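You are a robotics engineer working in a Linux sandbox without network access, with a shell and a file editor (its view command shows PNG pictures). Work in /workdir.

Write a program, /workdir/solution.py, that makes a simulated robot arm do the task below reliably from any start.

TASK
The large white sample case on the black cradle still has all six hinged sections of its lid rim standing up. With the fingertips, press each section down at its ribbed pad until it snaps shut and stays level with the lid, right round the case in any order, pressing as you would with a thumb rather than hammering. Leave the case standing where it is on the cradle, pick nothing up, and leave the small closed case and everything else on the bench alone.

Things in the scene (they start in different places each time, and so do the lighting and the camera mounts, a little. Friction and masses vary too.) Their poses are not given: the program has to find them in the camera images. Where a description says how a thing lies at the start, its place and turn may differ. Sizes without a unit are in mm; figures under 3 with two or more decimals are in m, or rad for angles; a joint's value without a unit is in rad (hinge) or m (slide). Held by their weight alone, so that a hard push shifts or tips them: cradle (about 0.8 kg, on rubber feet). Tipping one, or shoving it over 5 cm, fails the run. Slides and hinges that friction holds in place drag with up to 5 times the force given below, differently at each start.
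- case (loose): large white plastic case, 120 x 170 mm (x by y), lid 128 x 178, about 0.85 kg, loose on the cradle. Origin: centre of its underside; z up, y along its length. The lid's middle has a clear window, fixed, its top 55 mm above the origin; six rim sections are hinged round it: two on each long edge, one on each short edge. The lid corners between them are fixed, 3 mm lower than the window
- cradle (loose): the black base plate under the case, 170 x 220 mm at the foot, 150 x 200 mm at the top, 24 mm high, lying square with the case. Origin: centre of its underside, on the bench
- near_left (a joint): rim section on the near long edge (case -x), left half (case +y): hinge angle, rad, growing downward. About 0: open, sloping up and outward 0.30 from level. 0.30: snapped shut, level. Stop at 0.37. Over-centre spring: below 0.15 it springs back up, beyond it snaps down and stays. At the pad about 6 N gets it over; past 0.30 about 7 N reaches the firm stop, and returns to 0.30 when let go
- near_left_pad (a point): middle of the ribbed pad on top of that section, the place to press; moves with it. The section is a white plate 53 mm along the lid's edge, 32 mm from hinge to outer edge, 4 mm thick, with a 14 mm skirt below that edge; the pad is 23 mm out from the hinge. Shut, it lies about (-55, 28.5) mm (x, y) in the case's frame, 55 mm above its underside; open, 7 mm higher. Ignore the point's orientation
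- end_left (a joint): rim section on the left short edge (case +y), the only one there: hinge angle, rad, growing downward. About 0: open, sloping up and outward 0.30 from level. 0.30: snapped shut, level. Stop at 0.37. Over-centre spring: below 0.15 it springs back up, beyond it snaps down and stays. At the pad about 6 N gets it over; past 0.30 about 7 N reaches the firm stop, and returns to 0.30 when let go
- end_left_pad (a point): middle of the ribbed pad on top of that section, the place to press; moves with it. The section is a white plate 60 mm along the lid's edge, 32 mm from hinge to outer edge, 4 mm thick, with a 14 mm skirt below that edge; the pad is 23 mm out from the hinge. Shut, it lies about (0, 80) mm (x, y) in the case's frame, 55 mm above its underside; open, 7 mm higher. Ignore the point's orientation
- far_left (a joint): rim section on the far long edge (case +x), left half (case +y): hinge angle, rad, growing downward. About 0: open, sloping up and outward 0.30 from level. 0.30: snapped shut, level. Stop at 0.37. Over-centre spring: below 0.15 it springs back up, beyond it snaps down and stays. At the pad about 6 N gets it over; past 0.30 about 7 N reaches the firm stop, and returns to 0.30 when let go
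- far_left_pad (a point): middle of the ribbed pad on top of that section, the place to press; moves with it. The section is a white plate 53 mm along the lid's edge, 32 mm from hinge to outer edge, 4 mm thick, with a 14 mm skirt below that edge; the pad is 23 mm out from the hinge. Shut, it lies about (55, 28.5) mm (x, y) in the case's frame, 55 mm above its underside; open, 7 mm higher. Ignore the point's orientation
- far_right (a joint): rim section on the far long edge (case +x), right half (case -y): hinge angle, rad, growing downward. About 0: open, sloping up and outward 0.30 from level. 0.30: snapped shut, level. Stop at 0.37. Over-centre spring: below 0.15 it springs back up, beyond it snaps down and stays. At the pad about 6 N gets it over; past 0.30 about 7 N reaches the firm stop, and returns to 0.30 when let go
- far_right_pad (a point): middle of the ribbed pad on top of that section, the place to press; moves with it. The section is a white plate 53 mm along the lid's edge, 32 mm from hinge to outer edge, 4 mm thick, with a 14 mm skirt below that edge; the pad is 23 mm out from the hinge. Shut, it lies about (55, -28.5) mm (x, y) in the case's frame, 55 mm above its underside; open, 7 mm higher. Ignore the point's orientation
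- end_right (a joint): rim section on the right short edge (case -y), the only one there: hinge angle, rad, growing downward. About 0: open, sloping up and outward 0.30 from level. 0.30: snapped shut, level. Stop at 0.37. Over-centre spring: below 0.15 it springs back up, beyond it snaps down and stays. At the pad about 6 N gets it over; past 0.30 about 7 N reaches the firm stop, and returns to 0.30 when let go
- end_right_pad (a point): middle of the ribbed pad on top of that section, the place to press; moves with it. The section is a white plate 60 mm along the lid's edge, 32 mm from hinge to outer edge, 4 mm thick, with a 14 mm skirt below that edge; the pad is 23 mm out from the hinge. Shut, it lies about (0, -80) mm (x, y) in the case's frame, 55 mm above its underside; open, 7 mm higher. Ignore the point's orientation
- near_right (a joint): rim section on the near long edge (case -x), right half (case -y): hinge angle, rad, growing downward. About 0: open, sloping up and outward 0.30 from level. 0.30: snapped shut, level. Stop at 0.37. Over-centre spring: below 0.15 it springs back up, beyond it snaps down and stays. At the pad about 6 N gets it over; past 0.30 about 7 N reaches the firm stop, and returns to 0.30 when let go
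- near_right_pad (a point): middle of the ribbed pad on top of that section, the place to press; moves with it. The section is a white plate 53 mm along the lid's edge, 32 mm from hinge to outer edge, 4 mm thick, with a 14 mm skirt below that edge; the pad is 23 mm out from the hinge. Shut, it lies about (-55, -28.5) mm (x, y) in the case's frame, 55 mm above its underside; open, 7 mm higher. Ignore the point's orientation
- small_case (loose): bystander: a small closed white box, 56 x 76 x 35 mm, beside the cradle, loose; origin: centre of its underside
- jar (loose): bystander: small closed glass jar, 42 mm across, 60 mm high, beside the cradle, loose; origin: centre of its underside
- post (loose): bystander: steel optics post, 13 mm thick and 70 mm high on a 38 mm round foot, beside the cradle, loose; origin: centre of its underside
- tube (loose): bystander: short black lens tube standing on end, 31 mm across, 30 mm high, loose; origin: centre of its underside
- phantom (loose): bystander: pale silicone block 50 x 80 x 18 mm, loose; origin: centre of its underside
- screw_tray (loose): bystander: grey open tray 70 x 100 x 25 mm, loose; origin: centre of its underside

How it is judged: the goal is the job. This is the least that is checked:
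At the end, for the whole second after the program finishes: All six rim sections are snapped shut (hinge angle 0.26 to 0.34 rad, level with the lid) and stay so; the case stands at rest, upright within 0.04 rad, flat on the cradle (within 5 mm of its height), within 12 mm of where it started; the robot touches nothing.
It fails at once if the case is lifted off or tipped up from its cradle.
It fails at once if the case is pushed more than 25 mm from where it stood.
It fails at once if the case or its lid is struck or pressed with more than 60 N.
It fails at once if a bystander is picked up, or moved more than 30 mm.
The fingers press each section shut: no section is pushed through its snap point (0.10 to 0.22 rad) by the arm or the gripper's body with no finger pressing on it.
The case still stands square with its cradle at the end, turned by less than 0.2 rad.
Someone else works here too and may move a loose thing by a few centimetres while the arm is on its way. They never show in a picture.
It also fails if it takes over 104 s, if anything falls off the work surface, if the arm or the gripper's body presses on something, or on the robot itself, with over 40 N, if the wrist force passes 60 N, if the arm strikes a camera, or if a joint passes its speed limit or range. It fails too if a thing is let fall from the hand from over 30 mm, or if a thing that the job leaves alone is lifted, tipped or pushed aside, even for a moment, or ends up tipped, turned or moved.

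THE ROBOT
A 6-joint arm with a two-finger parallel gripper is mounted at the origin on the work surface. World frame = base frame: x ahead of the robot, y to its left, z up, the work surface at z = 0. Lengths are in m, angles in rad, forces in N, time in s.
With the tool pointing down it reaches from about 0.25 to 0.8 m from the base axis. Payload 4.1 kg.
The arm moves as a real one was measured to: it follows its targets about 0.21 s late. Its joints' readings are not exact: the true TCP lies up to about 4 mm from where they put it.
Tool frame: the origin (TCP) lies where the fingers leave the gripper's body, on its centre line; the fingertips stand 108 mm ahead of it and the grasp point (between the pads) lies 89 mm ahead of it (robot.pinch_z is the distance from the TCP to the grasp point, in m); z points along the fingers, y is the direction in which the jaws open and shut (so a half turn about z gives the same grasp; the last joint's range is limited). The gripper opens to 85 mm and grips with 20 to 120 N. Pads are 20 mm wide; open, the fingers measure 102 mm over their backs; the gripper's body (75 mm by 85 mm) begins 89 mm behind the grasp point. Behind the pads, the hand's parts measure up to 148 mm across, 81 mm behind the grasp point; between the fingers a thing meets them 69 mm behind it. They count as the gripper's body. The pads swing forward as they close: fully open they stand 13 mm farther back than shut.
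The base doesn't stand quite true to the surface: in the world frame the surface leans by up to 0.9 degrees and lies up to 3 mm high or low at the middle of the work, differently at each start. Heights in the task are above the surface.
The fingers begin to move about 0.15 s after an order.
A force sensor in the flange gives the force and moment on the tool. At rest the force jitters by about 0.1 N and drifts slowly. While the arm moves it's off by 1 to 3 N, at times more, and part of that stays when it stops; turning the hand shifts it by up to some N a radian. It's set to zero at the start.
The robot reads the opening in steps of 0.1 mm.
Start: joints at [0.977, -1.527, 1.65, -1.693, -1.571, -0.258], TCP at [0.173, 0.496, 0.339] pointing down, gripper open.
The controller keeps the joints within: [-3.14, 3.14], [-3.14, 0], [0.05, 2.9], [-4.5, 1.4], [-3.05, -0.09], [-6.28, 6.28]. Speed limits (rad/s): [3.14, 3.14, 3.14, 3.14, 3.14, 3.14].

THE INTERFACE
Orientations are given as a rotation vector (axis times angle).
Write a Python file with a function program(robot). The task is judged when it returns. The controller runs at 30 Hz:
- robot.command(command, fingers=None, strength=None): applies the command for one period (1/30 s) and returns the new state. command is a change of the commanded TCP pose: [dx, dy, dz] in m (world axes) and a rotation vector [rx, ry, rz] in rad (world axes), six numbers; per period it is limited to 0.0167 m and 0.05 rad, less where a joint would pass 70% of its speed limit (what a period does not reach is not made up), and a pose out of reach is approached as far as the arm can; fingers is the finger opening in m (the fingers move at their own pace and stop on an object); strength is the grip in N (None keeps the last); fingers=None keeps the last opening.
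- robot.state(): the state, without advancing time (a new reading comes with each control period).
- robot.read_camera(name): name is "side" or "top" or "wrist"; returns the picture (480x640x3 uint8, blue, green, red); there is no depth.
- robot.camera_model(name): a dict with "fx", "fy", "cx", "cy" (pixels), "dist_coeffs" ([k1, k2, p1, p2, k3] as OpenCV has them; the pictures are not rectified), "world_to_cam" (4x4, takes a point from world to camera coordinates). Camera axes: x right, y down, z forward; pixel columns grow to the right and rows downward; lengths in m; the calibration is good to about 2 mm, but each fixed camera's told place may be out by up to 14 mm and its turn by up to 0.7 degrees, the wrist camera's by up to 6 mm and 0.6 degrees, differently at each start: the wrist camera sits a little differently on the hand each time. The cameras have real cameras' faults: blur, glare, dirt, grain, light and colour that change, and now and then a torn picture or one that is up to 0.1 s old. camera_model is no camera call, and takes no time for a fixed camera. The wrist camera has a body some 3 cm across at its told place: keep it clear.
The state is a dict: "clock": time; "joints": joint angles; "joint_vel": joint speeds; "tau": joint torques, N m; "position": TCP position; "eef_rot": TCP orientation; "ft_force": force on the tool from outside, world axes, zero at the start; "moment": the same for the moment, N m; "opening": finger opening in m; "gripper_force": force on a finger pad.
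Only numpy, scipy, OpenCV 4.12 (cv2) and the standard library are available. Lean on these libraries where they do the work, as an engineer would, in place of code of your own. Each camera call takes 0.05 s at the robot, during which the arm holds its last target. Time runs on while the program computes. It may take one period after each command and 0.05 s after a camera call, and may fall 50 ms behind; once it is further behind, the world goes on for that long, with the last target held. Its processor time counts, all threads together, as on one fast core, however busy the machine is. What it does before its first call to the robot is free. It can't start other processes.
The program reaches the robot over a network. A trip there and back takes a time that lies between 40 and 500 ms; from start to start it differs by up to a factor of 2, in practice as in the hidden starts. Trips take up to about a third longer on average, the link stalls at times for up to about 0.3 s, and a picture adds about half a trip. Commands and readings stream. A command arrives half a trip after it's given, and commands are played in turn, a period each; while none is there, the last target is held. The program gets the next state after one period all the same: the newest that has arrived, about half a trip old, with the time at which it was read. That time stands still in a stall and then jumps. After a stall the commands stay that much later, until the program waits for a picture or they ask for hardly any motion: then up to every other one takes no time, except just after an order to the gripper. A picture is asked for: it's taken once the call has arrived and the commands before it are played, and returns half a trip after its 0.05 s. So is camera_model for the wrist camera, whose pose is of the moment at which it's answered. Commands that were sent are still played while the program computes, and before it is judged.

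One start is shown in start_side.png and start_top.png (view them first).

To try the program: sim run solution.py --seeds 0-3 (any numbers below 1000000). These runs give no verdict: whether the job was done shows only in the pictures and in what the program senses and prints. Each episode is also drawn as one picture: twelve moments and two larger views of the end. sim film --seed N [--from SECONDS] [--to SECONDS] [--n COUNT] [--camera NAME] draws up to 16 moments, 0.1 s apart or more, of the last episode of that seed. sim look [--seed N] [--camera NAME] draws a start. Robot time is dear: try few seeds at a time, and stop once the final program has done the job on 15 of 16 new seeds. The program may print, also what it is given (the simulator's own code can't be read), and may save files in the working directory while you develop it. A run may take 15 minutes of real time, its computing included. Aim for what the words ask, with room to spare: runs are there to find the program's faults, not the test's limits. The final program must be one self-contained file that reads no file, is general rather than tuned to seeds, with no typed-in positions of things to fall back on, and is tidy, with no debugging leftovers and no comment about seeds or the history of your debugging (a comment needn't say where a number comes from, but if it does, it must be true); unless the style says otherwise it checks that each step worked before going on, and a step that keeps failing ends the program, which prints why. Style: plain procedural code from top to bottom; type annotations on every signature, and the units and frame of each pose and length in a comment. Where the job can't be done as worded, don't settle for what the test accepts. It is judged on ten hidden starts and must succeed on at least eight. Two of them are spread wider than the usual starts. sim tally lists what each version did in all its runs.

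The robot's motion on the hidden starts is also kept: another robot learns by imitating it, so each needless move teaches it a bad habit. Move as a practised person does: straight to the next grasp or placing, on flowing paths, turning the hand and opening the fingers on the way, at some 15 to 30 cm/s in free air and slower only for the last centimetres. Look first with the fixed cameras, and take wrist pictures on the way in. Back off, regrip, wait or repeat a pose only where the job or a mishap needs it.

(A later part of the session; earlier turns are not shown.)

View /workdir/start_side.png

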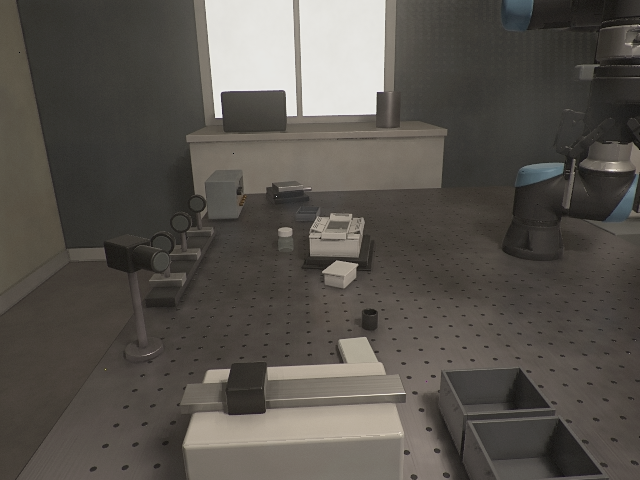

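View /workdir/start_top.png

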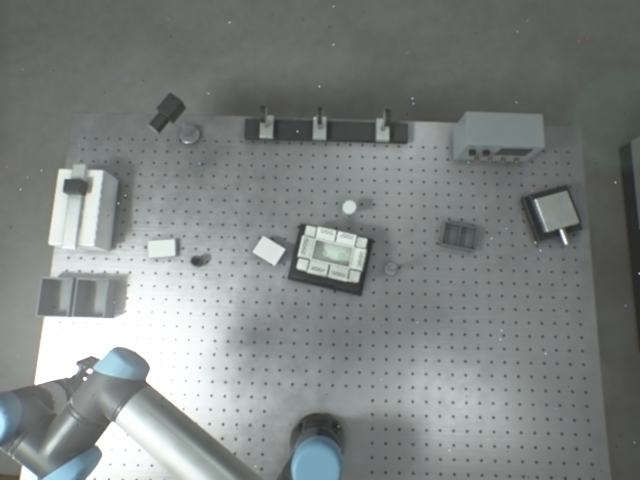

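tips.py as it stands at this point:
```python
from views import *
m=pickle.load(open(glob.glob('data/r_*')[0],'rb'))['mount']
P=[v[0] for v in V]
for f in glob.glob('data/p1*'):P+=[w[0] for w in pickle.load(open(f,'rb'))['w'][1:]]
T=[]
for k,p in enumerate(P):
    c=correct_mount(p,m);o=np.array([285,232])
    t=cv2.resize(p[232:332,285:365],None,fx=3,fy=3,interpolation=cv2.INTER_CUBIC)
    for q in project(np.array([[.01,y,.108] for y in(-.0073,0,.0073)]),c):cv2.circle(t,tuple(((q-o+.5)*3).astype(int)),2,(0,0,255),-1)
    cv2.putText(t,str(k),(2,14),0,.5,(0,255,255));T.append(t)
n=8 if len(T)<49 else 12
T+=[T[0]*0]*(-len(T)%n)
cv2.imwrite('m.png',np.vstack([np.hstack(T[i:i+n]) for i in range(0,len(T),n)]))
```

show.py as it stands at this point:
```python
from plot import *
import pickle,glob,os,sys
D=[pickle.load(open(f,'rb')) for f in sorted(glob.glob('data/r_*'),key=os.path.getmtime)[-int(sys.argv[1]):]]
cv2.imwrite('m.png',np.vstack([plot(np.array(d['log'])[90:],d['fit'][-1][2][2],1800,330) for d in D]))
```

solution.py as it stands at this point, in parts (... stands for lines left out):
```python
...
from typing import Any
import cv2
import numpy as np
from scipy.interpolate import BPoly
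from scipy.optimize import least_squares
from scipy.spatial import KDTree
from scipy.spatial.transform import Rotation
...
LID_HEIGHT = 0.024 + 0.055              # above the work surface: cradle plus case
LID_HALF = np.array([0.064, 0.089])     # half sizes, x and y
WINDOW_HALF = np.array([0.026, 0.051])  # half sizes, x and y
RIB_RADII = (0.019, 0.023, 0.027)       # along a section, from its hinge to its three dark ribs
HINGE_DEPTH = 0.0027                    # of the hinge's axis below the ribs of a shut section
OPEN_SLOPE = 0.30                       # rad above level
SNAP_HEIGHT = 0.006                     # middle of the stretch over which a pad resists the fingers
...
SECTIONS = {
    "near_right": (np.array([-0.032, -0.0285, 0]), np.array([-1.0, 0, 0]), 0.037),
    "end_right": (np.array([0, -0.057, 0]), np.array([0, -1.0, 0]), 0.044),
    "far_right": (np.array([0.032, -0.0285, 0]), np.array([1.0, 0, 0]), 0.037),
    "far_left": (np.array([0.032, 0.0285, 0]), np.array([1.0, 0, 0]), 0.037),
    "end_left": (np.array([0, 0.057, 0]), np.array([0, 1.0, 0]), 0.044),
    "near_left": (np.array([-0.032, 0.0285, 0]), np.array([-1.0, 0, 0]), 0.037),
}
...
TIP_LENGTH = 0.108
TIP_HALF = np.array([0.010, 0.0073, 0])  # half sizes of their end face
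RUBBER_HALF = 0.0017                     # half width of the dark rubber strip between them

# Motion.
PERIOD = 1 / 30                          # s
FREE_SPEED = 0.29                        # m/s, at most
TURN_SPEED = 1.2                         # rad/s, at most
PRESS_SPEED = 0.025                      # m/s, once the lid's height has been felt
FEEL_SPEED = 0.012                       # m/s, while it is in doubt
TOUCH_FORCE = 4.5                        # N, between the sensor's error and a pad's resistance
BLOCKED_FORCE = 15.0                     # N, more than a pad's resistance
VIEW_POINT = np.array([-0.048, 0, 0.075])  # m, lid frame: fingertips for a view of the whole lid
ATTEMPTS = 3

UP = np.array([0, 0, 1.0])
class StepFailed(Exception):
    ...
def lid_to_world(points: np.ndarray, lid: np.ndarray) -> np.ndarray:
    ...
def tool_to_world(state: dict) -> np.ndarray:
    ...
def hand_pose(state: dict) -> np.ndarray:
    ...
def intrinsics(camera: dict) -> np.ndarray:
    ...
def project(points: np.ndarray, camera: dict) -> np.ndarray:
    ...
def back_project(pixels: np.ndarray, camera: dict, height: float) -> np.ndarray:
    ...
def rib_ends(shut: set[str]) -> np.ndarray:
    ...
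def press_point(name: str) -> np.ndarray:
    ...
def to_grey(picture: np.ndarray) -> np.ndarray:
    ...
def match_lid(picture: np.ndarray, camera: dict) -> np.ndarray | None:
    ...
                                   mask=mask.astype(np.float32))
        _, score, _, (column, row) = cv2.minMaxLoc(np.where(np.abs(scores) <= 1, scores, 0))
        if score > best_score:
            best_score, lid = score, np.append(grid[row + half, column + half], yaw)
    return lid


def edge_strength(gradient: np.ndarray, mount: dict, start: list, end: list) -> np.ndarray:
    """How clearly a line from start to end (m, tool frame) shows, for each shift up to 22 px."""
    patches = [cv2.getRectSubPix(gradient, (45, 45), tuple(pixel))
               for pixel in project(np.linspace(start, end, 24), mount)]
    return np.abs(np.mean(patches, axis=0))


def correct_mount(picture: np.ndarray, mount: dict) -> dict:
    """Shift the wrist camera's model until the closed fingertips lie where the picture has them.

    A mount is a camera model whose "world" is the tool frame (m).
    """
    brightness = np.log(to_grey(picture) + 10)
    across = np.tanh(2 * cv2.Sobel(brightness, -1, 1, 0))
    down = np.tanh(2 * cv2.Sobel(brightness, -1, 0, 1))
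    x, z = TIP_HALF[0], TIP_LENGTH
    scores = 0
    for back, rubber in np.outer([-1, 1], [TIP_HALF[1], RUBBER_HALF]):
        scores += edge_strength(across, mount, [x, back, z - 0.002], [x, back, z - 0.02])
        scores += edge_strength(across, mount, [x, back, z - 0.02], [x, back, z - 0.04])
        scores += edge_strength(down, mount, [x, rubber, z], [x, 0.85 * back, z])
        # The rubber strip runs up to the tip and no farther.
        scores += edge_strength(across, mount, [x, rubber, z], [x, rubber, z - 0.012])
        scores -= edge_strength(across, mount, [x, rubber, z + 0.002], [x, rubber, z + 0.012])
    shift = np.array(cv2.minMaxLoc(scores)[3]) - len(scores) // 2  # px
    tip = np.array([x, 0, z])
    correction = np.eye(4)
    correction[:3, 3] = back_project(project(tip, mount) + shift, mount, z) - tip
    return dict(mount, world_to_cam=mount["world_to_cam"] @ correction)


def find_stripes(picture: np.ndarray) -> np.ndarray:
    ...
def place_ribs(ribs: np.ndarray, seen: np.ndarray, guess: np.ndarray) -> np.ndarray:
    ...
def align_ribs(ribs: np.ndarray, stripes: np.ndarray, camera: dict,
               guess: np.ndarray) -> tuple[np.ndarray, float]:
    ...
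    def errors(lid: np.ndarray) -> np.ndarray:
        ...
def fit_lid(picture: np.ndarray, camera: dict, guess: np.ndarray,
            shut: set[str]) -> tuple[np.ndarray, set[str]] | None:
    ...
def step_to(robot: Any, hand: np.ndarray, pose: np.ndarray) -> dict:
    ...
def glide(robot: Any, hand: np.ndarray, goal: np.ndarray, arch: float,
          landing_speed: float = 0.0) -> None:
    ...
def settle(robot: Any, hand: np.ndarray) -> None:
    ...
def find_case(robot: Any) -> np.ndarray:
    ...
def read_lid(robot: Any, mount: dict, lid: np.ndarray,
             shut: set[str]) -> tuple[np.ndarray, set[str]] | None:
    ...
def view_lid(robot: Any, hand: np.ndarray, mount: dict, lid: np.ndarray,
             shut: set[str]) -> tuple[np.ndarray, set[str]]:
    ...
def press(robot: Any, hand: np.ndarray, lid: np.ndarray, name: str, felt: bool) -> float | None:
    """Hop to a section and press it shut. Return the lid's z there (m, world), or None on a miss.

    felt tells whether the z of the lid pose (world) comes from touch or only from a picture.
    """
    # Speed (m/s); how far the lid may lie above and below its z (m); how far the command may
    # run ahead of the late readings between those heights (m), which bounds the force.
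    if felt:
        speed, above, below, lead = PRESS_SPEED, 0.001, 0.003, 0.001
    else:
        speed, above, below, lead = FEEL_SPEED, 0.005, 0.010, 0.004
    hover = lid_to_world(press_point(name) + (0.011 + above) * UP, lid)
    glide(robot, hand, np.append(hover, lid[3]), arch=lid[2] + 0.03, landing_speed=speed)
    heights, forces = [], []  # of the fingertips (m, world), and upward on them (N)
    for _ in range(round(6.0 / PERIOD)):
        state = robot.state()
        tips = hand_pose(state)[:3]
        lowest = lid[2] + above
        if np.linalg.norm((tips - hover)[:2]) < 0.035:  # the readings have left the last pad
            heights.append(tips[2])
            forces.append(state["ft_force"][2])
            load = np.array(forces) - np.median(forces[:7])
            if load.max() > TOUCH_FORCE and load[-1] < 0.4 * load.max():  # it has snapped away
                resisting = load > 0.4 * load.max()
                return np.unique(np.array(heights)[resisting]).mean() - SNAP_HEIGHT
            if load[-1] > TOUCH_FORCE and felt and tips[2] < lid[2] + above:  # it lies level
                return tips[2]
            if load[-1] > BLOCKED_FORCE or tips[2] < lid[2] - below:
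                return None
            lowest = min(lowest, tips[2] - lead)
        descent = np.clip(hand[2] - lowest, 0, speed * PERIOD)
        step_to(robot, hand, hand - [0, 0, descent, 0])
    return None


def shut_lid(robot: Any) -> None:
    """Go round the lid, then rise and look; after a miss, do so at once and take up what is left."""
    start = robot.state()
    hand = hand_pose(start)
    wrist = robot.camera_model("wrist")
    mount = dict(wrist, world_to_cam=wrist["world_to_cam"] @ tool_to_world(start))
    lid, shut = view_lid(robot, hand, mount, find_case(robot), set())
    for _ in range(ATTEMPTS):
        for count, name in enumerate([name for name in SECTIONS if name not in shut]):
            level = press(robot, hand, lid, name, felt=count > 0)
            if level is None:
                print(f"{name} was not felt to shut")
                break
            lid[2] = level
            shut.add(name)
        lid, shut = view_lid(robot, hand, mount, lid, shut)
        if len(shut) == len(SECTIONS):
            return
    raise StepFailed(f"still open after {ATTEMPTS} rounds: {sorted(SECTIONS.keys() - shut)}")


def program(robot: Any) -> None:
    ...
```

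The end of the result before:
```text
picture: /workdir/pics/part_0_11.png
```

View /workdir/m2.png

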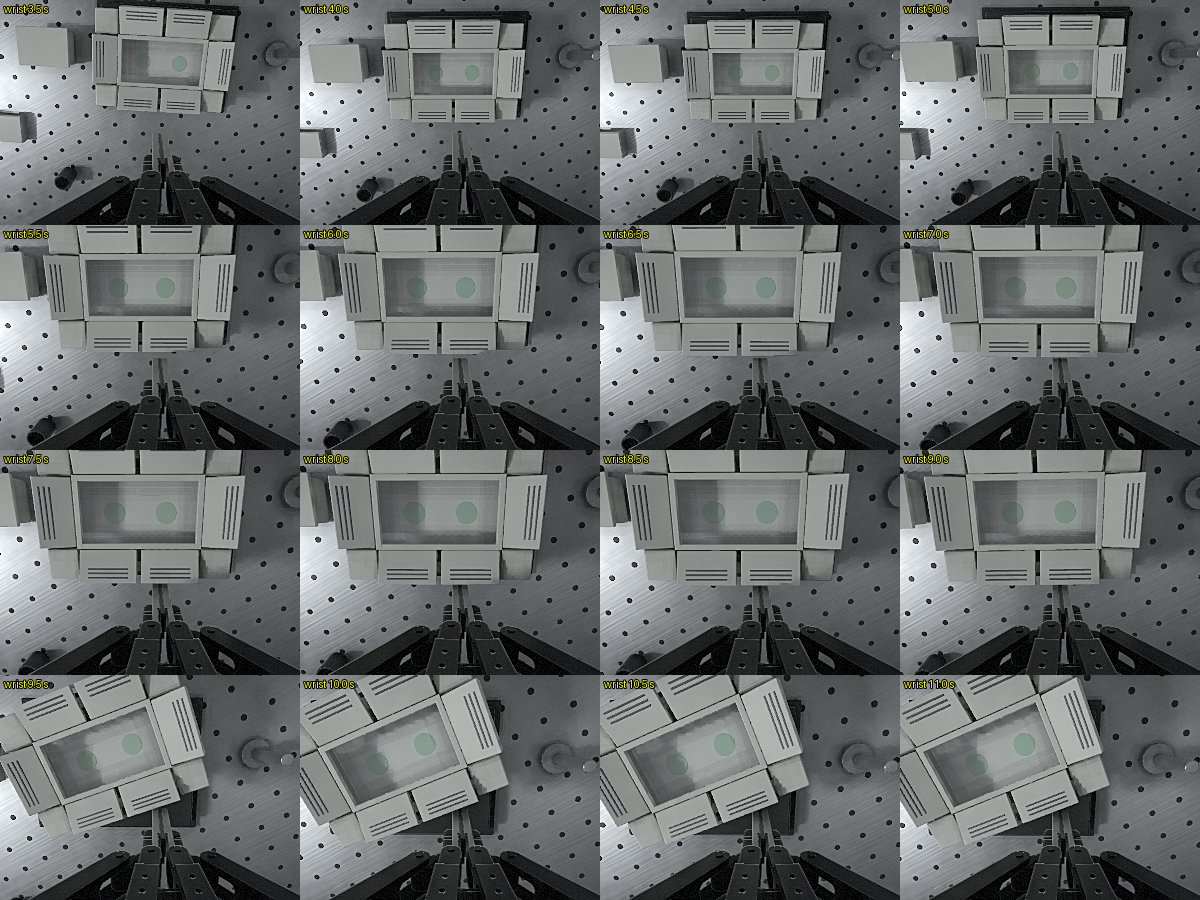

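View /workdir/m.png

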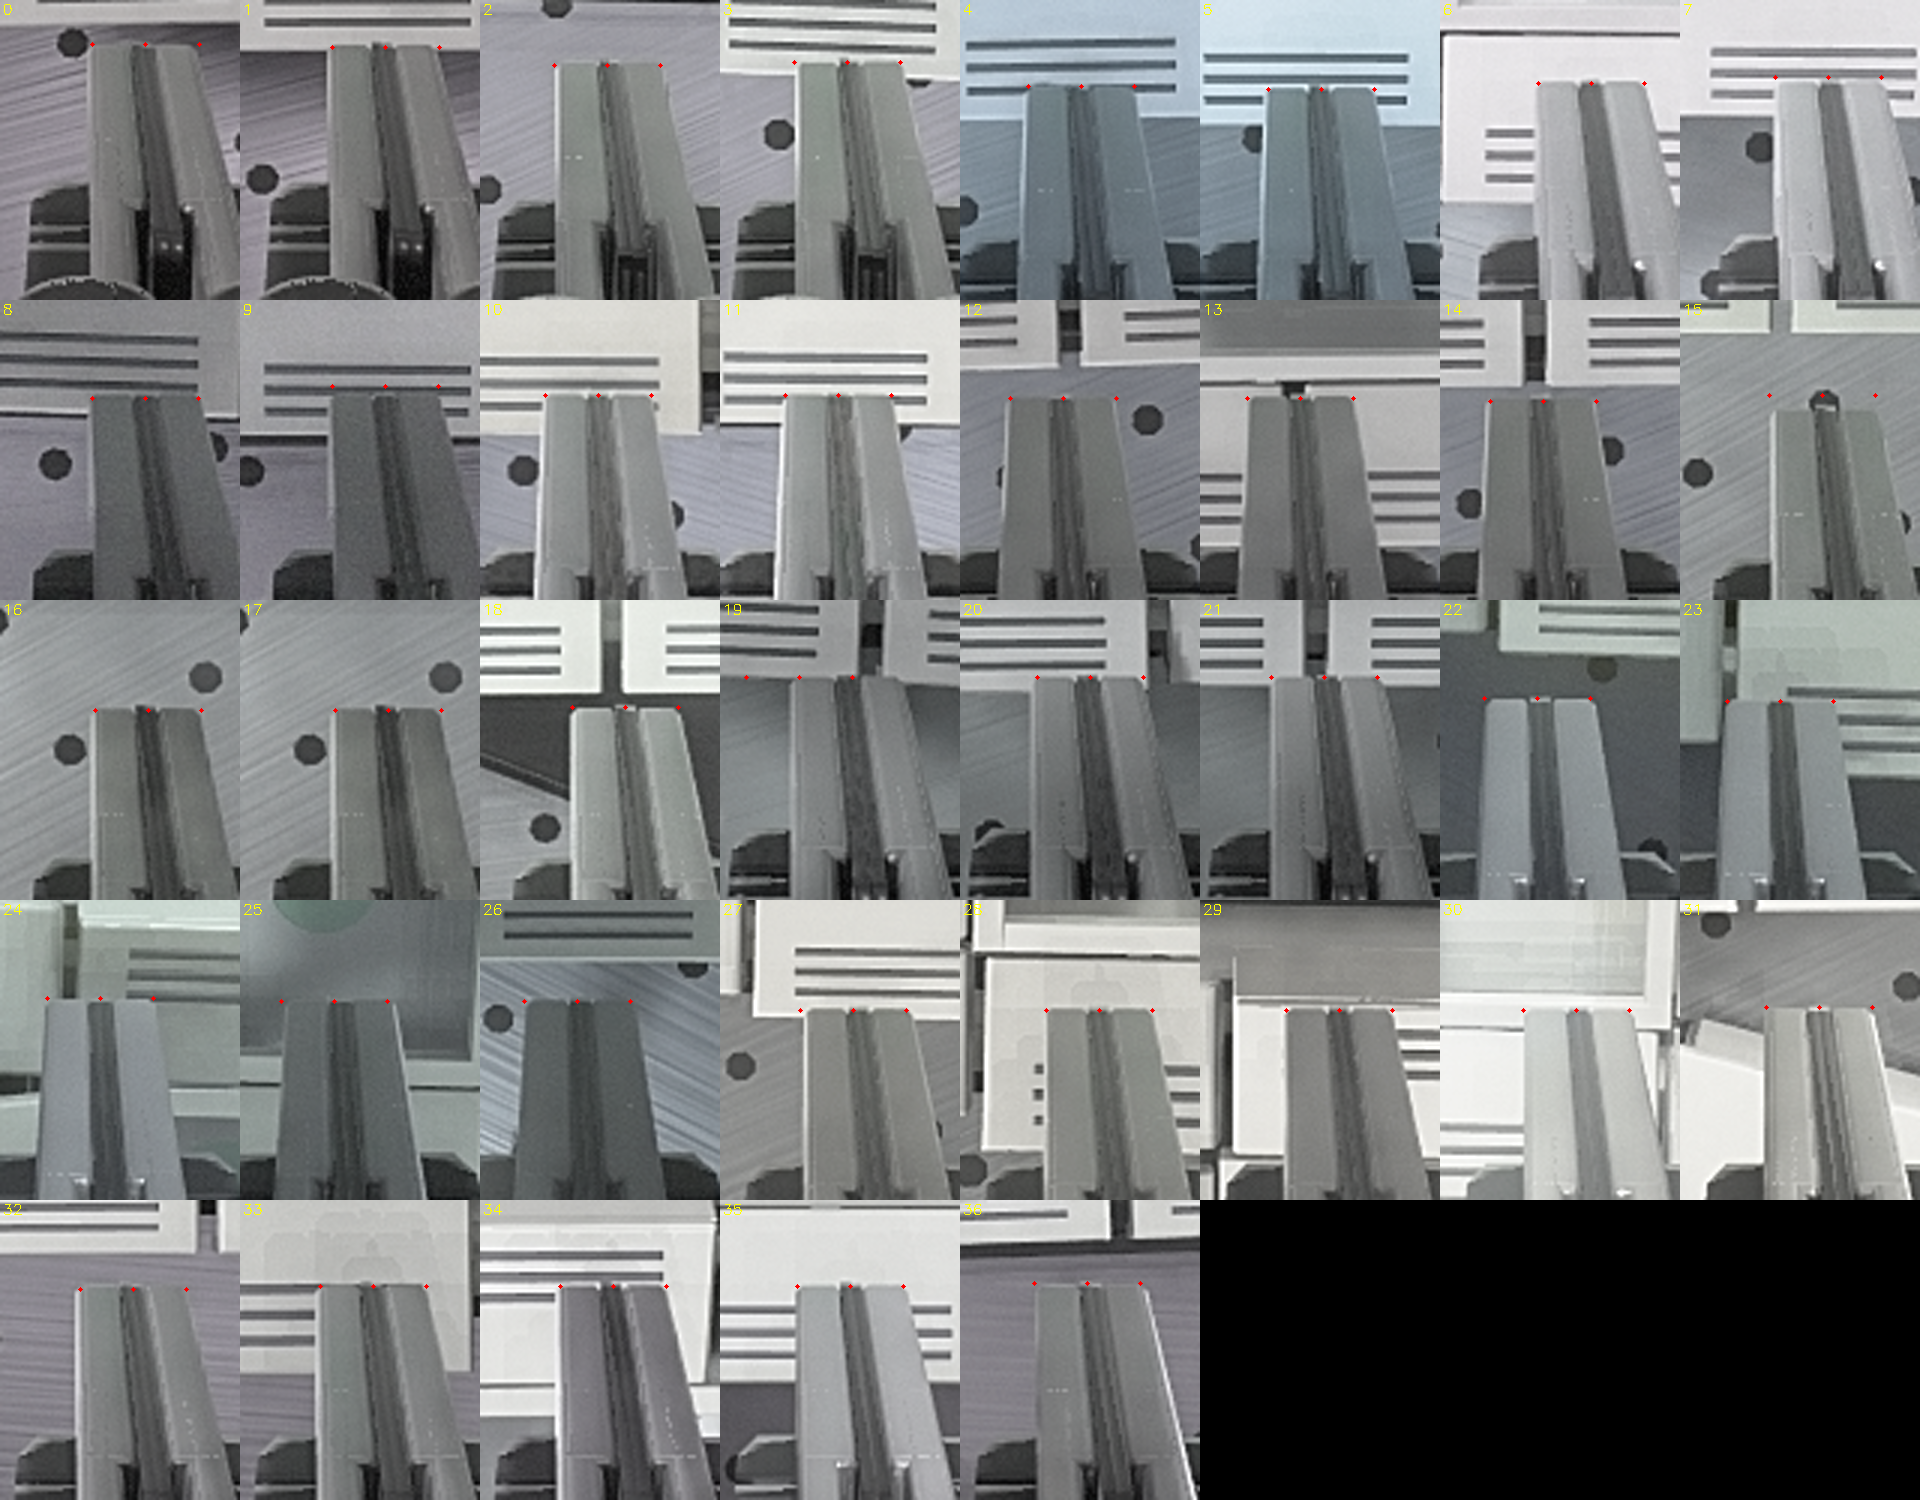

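```bash
cd /workdir; head -7 ed.py > ed2.py; cat >> ed2.py <<'E'
between('def edge_strength','def correct_mount','''def line_mean(image: np.ndarray, mount: dict, start: tuple[float, float],
              end: tuple[float, float]) -> np.ndarray:
    """An image's mean along a line on the fingers, for each shift of the line by up to 22 px.

    start and end lie on the side facing the camera: (tool y, distance back from the tips) in m.
    """
    line = np.array([[TIP_HALF[0], y, TIP_LENGTH - back] for y, back in np.linspace(start, end, 24)])
    patches = [cv2.getRectSubPix(image, (45, 45), tuple(pixel)) for pixel in project(line, mount)]
    return np.mean(patches, axis=0)


''')
between('    x, z = TIP_HALF[0]','    correction = np.eye','''    scores = 0
    for side in (-1, 1):
        outer, rubber = side * TIP_HALF[1], side * RUBBER_HALF
        # A finger's outline may be lighter or darker than what lies behind it.
        scores += np.abs(line_mean(across, mount, (outer, 0.002), (outer, 0.02)))
        scores += np.abs(line_mean(across, mount, (outer, 0.02), (outer, 0.04)))
        scores += np.abs(line_mean(down, mount, (rubber, 0), (0.85 * outer, 0)))
        # The rubber strip is darker than the fingers, and runs up to the tips and no farther.
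        scores += side * line_mean(across, mount, (rubber, 0), (rubber, 0.035))
        scores += side * line_mean(across, mount, (rubber, 0), (rubber, 0.010))
        scores -= side * line_mean(across, mount, (rubber, -0.002), (rubber, -0.012)) / 2
    shift = np.array(cv2.minMaxLoc(scores)[3]) - len(scores) // 2  # px
    tip = np.array([TIP_HALF[0], 0, TIP_LENGTH])
''')
rep('+ shift, mount, z)','+ shift, mount, TIP_LENGTH)')
rep('FEEL_SPEED = 0.012','FEEL_SPEED = 0.009')
rep('FEEL_SPEED, 0.005, 0.010, 0.004','FEEL_SPEED, 0.004, 0.005, 0.004')
rep('''    # Speed (m/s); how far the lid may lie above and below its z (m); how far the command may
    # run ahead of the late readings between those heights (m), which bounds the force.
''','''    # Once it is within `above` of the lid's z, the command runs at most `lead` ahead of the late
    # readings, which bounds the force. At `below` under that z the press has missed (all in m).
''')
rep('load[-1] < 0.4 * load.max():','load[-1] < 0.3 * load.max():')
rep('''                print(f"{name} was not felt to shut")
''','''                print(f"{name} was not felt to shut; looking again.")
                glide(robot, hand, hand + [0, 0, 0.025, 0], arch=hand[2])  # clear of the rim first
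''')
open('solution.py','w').write(s)
E
python3 ed2.py; python3 tips.py; cat solution.py wrap.py > dev.py
```

View /workdir/m.png

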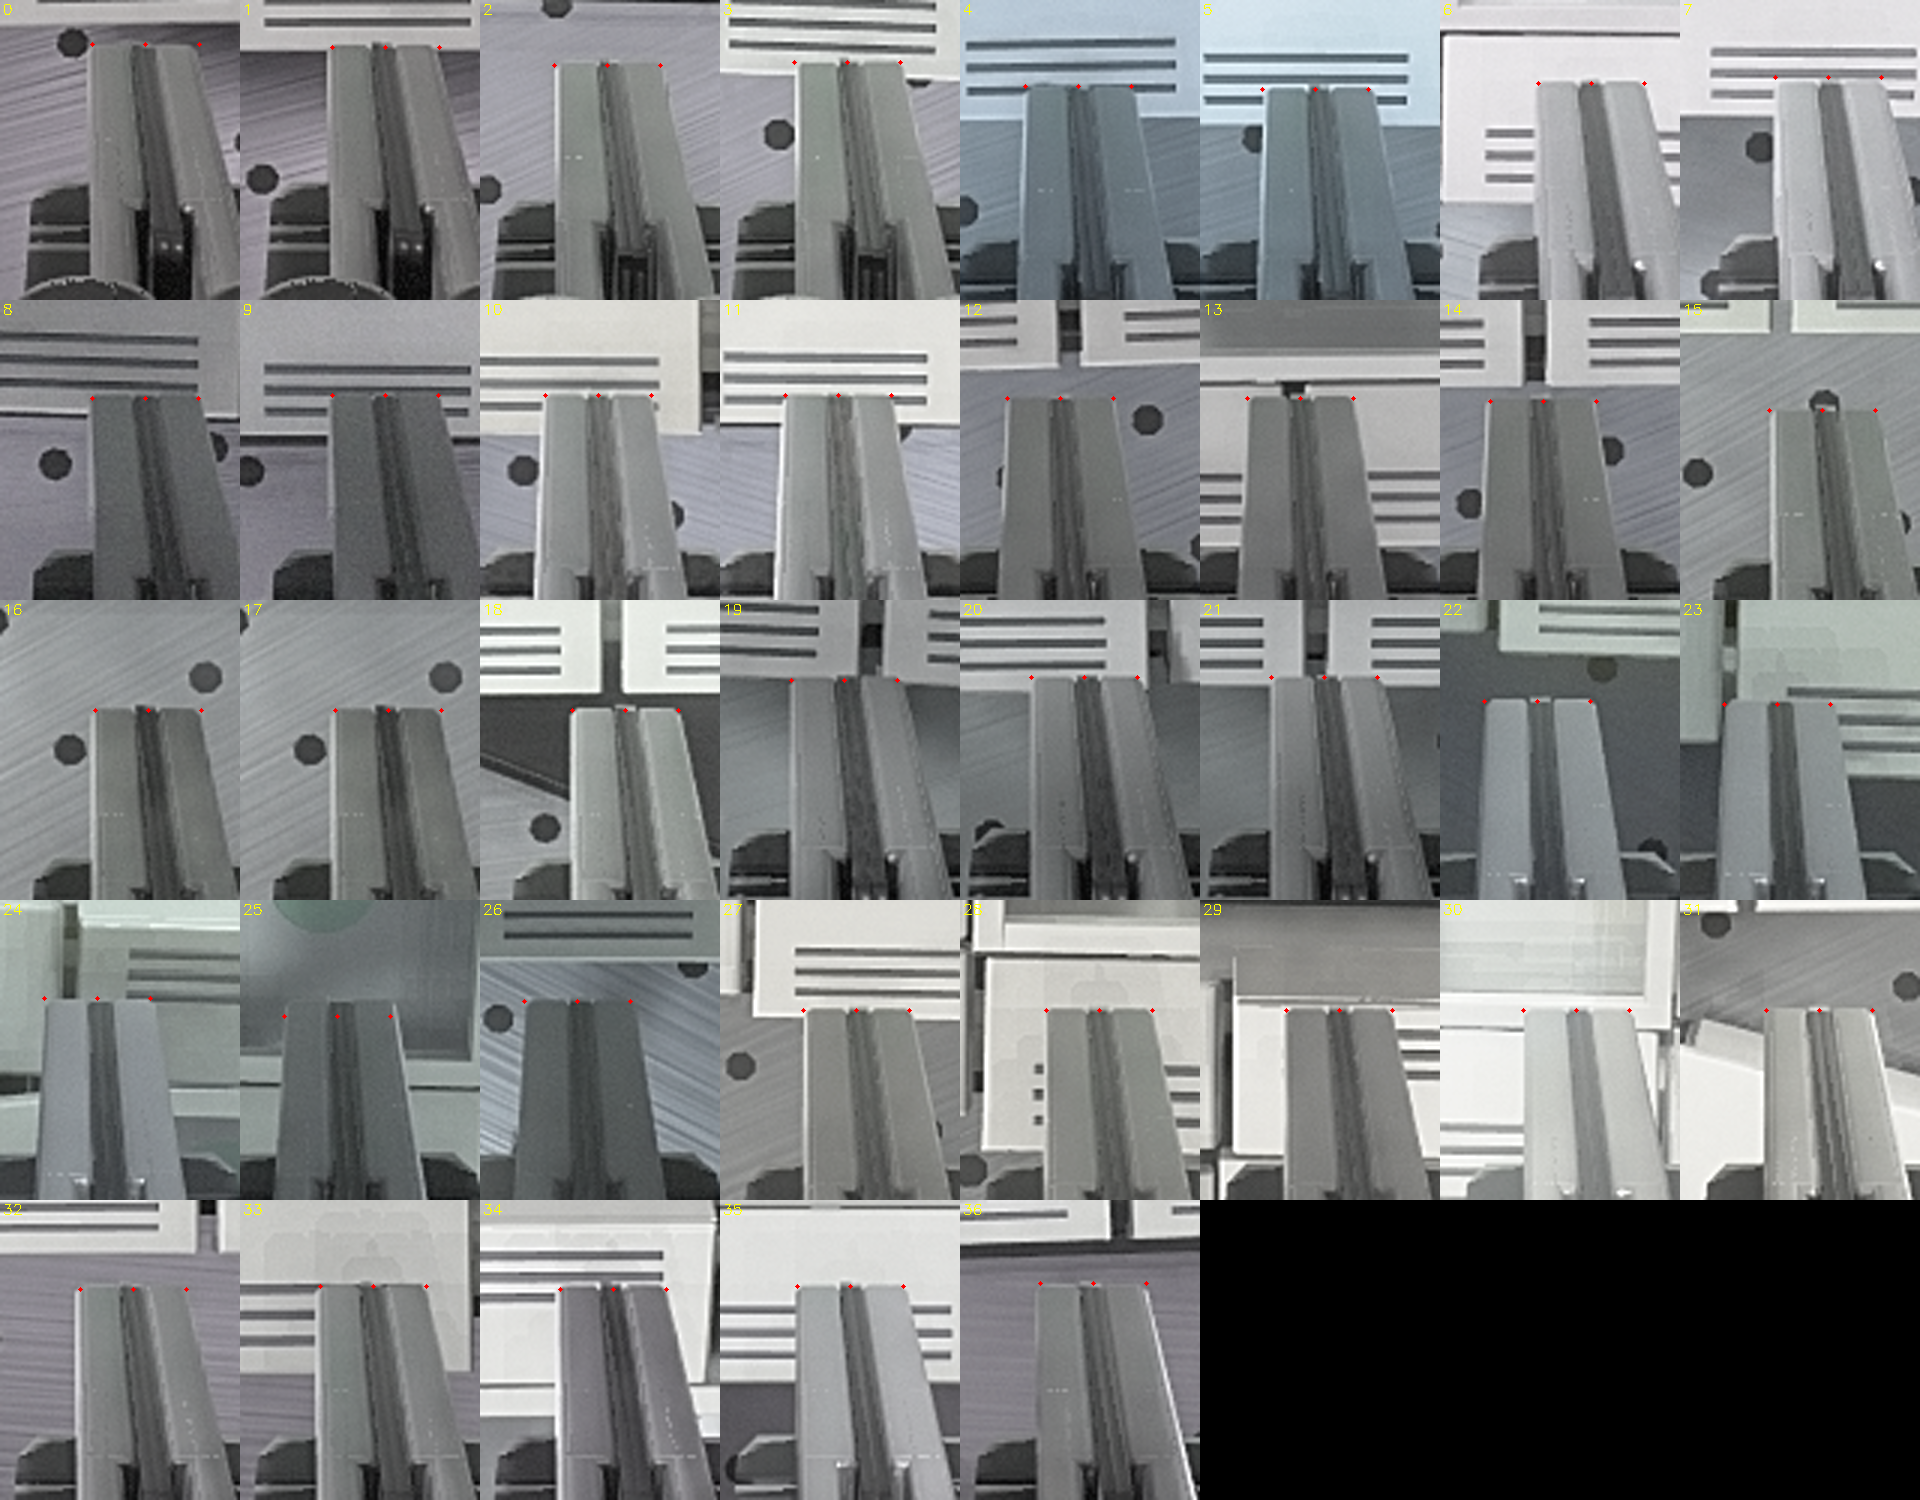

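```bash
cd /workdir; head -7 ed.py > ed2.py; cat >> ed2.py <<'E'
rep('''                glide(robot, hand, hand + [0, 0, 0.025, 0], arch=hand[2])  # clear of the rim first
''','''                clear = hand + [0, 0, 0.03, 0]  # straight up first: the case slides easily
                glide(robot, hand, clear, arch=clear[2])
''')
open('solution.py','w').write(s)
E
python3 ed2.py; cat solution.py wrap.py > dev.py; cat dev.py > devx.py; cat >> devx.py <<E
_view=view_lid;N=[0]
def view_lid(*a):
    l,s=_view(*a);N[0]+=1
    if N[0]==1:l[:3]=lid_to_world(np.array([-0.027,0.01,0]),l)
    return l,s
E
sim run devx.py --seeds 11; sim run dev.py --seeds 20-24;python3 show.py 6
```

View /workdir/m.png

```text
seed 11: ran (24.13 s, 0.21 s of it while the program computed)
  peaks (forces smoothed over 0.04 s; joint_speed as a share of its limit): {'wrist_N': 10.09, 'joint_speed': 0.21}
  printed:
    top [ 0.498   0.108   0.079  -0.5236]
    tip [-0.0057  0.0021] fit (array([ 0.5116,  0.105 ,  0.0727, -0.5214]), 0, 0)
    near_right was not felt to shut; looking again.
    tip [-0.0052  0.0021] fit (array([ 0.5118,  0.1052,  0.0731, -0.5191]), 0, 0)
    tip [-0.0057  0.0021] fit (array([ 0.5134,  0.1045,  0.0729, -0.5099]), 6, 6)
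    All six sections are shut.
    None/6N/3.7s 72.6/10N/2.6s 73.5/9N/1.5s 72.8/9N/1.6s 73.1/9N/1.6s 72.4/9N/1.7s 73.0/9N/1.5s
seed 11 drawn, picture: /workdir/pics/film_14_11.png
1 run
seed 20: ran (18.66 s, 0.19 s of it while the program computed)
  peaks (forces smoothed over 0.04 s; joint_speed as a share of its limit): {'wrist_N': 12.2, 'joint_speed': 0.23}
  printed:
    top [ 0.542 -0.092  0.079  0.   ]
    tip [-0.0022  0.0008] fit (array([ 0.5434, -0.0805,  0.0824,  0.0229]), 0, 0)
    tip [-0.0022  0.0008] fit (array([ 0.5442, -0.0803,  0.0824,  0.0319]), 6, 6)
    All six sections are shut.
    77.4/11N/3.1s 78.4/10N/1.4s 78.6/8N/1.5s 78.6/9N/1.5s 76.8/9N/1.6s 76.8/12N/1.5s
seed 21: ran (18.26 s, 0.32 s of it while the program computed)
  peaks (forces smoothed over 0.04 s; joint_speed as a share of its limit): {'wrist_N': 11.53, 'joint_speed': 0.21}
  printed:
    top [ 0.522   0.076   0.079  -0.4189]
    tip [0.     0.0012] fit (array([ 0.5089,  0.0606,  0.0827, -0.4541]), 0, 0)
    tip [0.     0.0012] fit (array([ 0.5096,  0.0604,  0.0821, -0.4448]), 6, 6)
    All six sections are shut.
    79.0/11N/2.9s 79.6/9N/1.5s 78.1/8N/1.6s 77.6/8N/1.6s 77.2/8N/1.5s 77.7/12N/1.5s
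seed 22: ran (21.85 s, 0.26 s of it while the program computed)
  peaks (forces smoothed over 0.04 s; joint_speed as a share of its limit): {'wrist_N': 11.81, 'joint_speed': 0.24}
  printed:
    top [ 0.574  -0.172   0.079   0.2094]
    tip [-0.0026  0.0017] fit (array([ 0.5803, -0.165 ,  0.0762,  0.1713]), 0, 0)
    tip [-0.0017  0.0008] fit (array([ 0.5805, -0.1661,  0.0757,  0.1761]), 6, 6)
    All six sections are shut.
    75.5/9N/2.9s 75.4/9N/1.7s 74.9/9N/1.8s 74.9/7N/1.7s 75.3/9N/1.6s 75.5/11N/1.7s
seed 23: ran (19.88 s, 0.21 s of it while the program computed)
  peaks (forces smoothed over 0.04 s; joint_speed as a share of its limit): {'wrist_N': 11.46, 'joint_speed': 0.2}
  printed:
    top [ 0.578   0.084   0.079  -0.4189]
    tip [-0.0044  0.0017] fit (array([ 0.5778,  0.0909,  0.0855, -0.4315]), 0, 0)
    tip [-0.0048  0.0017] fit (array([ 0.5788,  0.0906,  0.0853, -0.4234]), 6, 6)
    All six sections are shut.
    78.0/11N/3.9s 78.7/10N/1.6s 79.4/8N/1.5s 78.8/8N/1.6s 77.8/8N/1.6s 77.2/10N/1.6s
seed 24: ran (17.75 s, 0.2 s of it while the program computed)
  peaks (forces smoothed over 0.04 s; joint_speed as a share of its limit): {'wrist_N': 11.51, 'joint_speed': 0.26}
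  printed:
    top [ 0.462 -0.084  0.079  0.   ]
    tip [ 0.0039 -0.0045] fit (array([ 0.4728, -0.1034,  0.0749,  0.0075]), 0, 0)
    tip [ 0.0043 -0.0045] fit (array([ 0.4733, -0.1035,  0.075 ,  0.0163]), 6, 6)
    All six sections are shut.
    73.9/11N/2.5s 73.5/8N/1.5s 74.8/8N/1.4s 76.2/8N/1.4s 75.7/10N/1.5s 74.7/10N/1.5s
seed 20 drawn, picture: /workdir/pics/film_19_20.png
seed 21 drawn, picture: /workdir/pics/film_19_21.png
seed 22 drawn, picture: /workdir/pics/film_19_22.png
seed 23 drawn, picture: /workdir/pics/film_19_23.png
seed 24 drawn, picture: /workdir/pics/film_19_24.png
5 run
```

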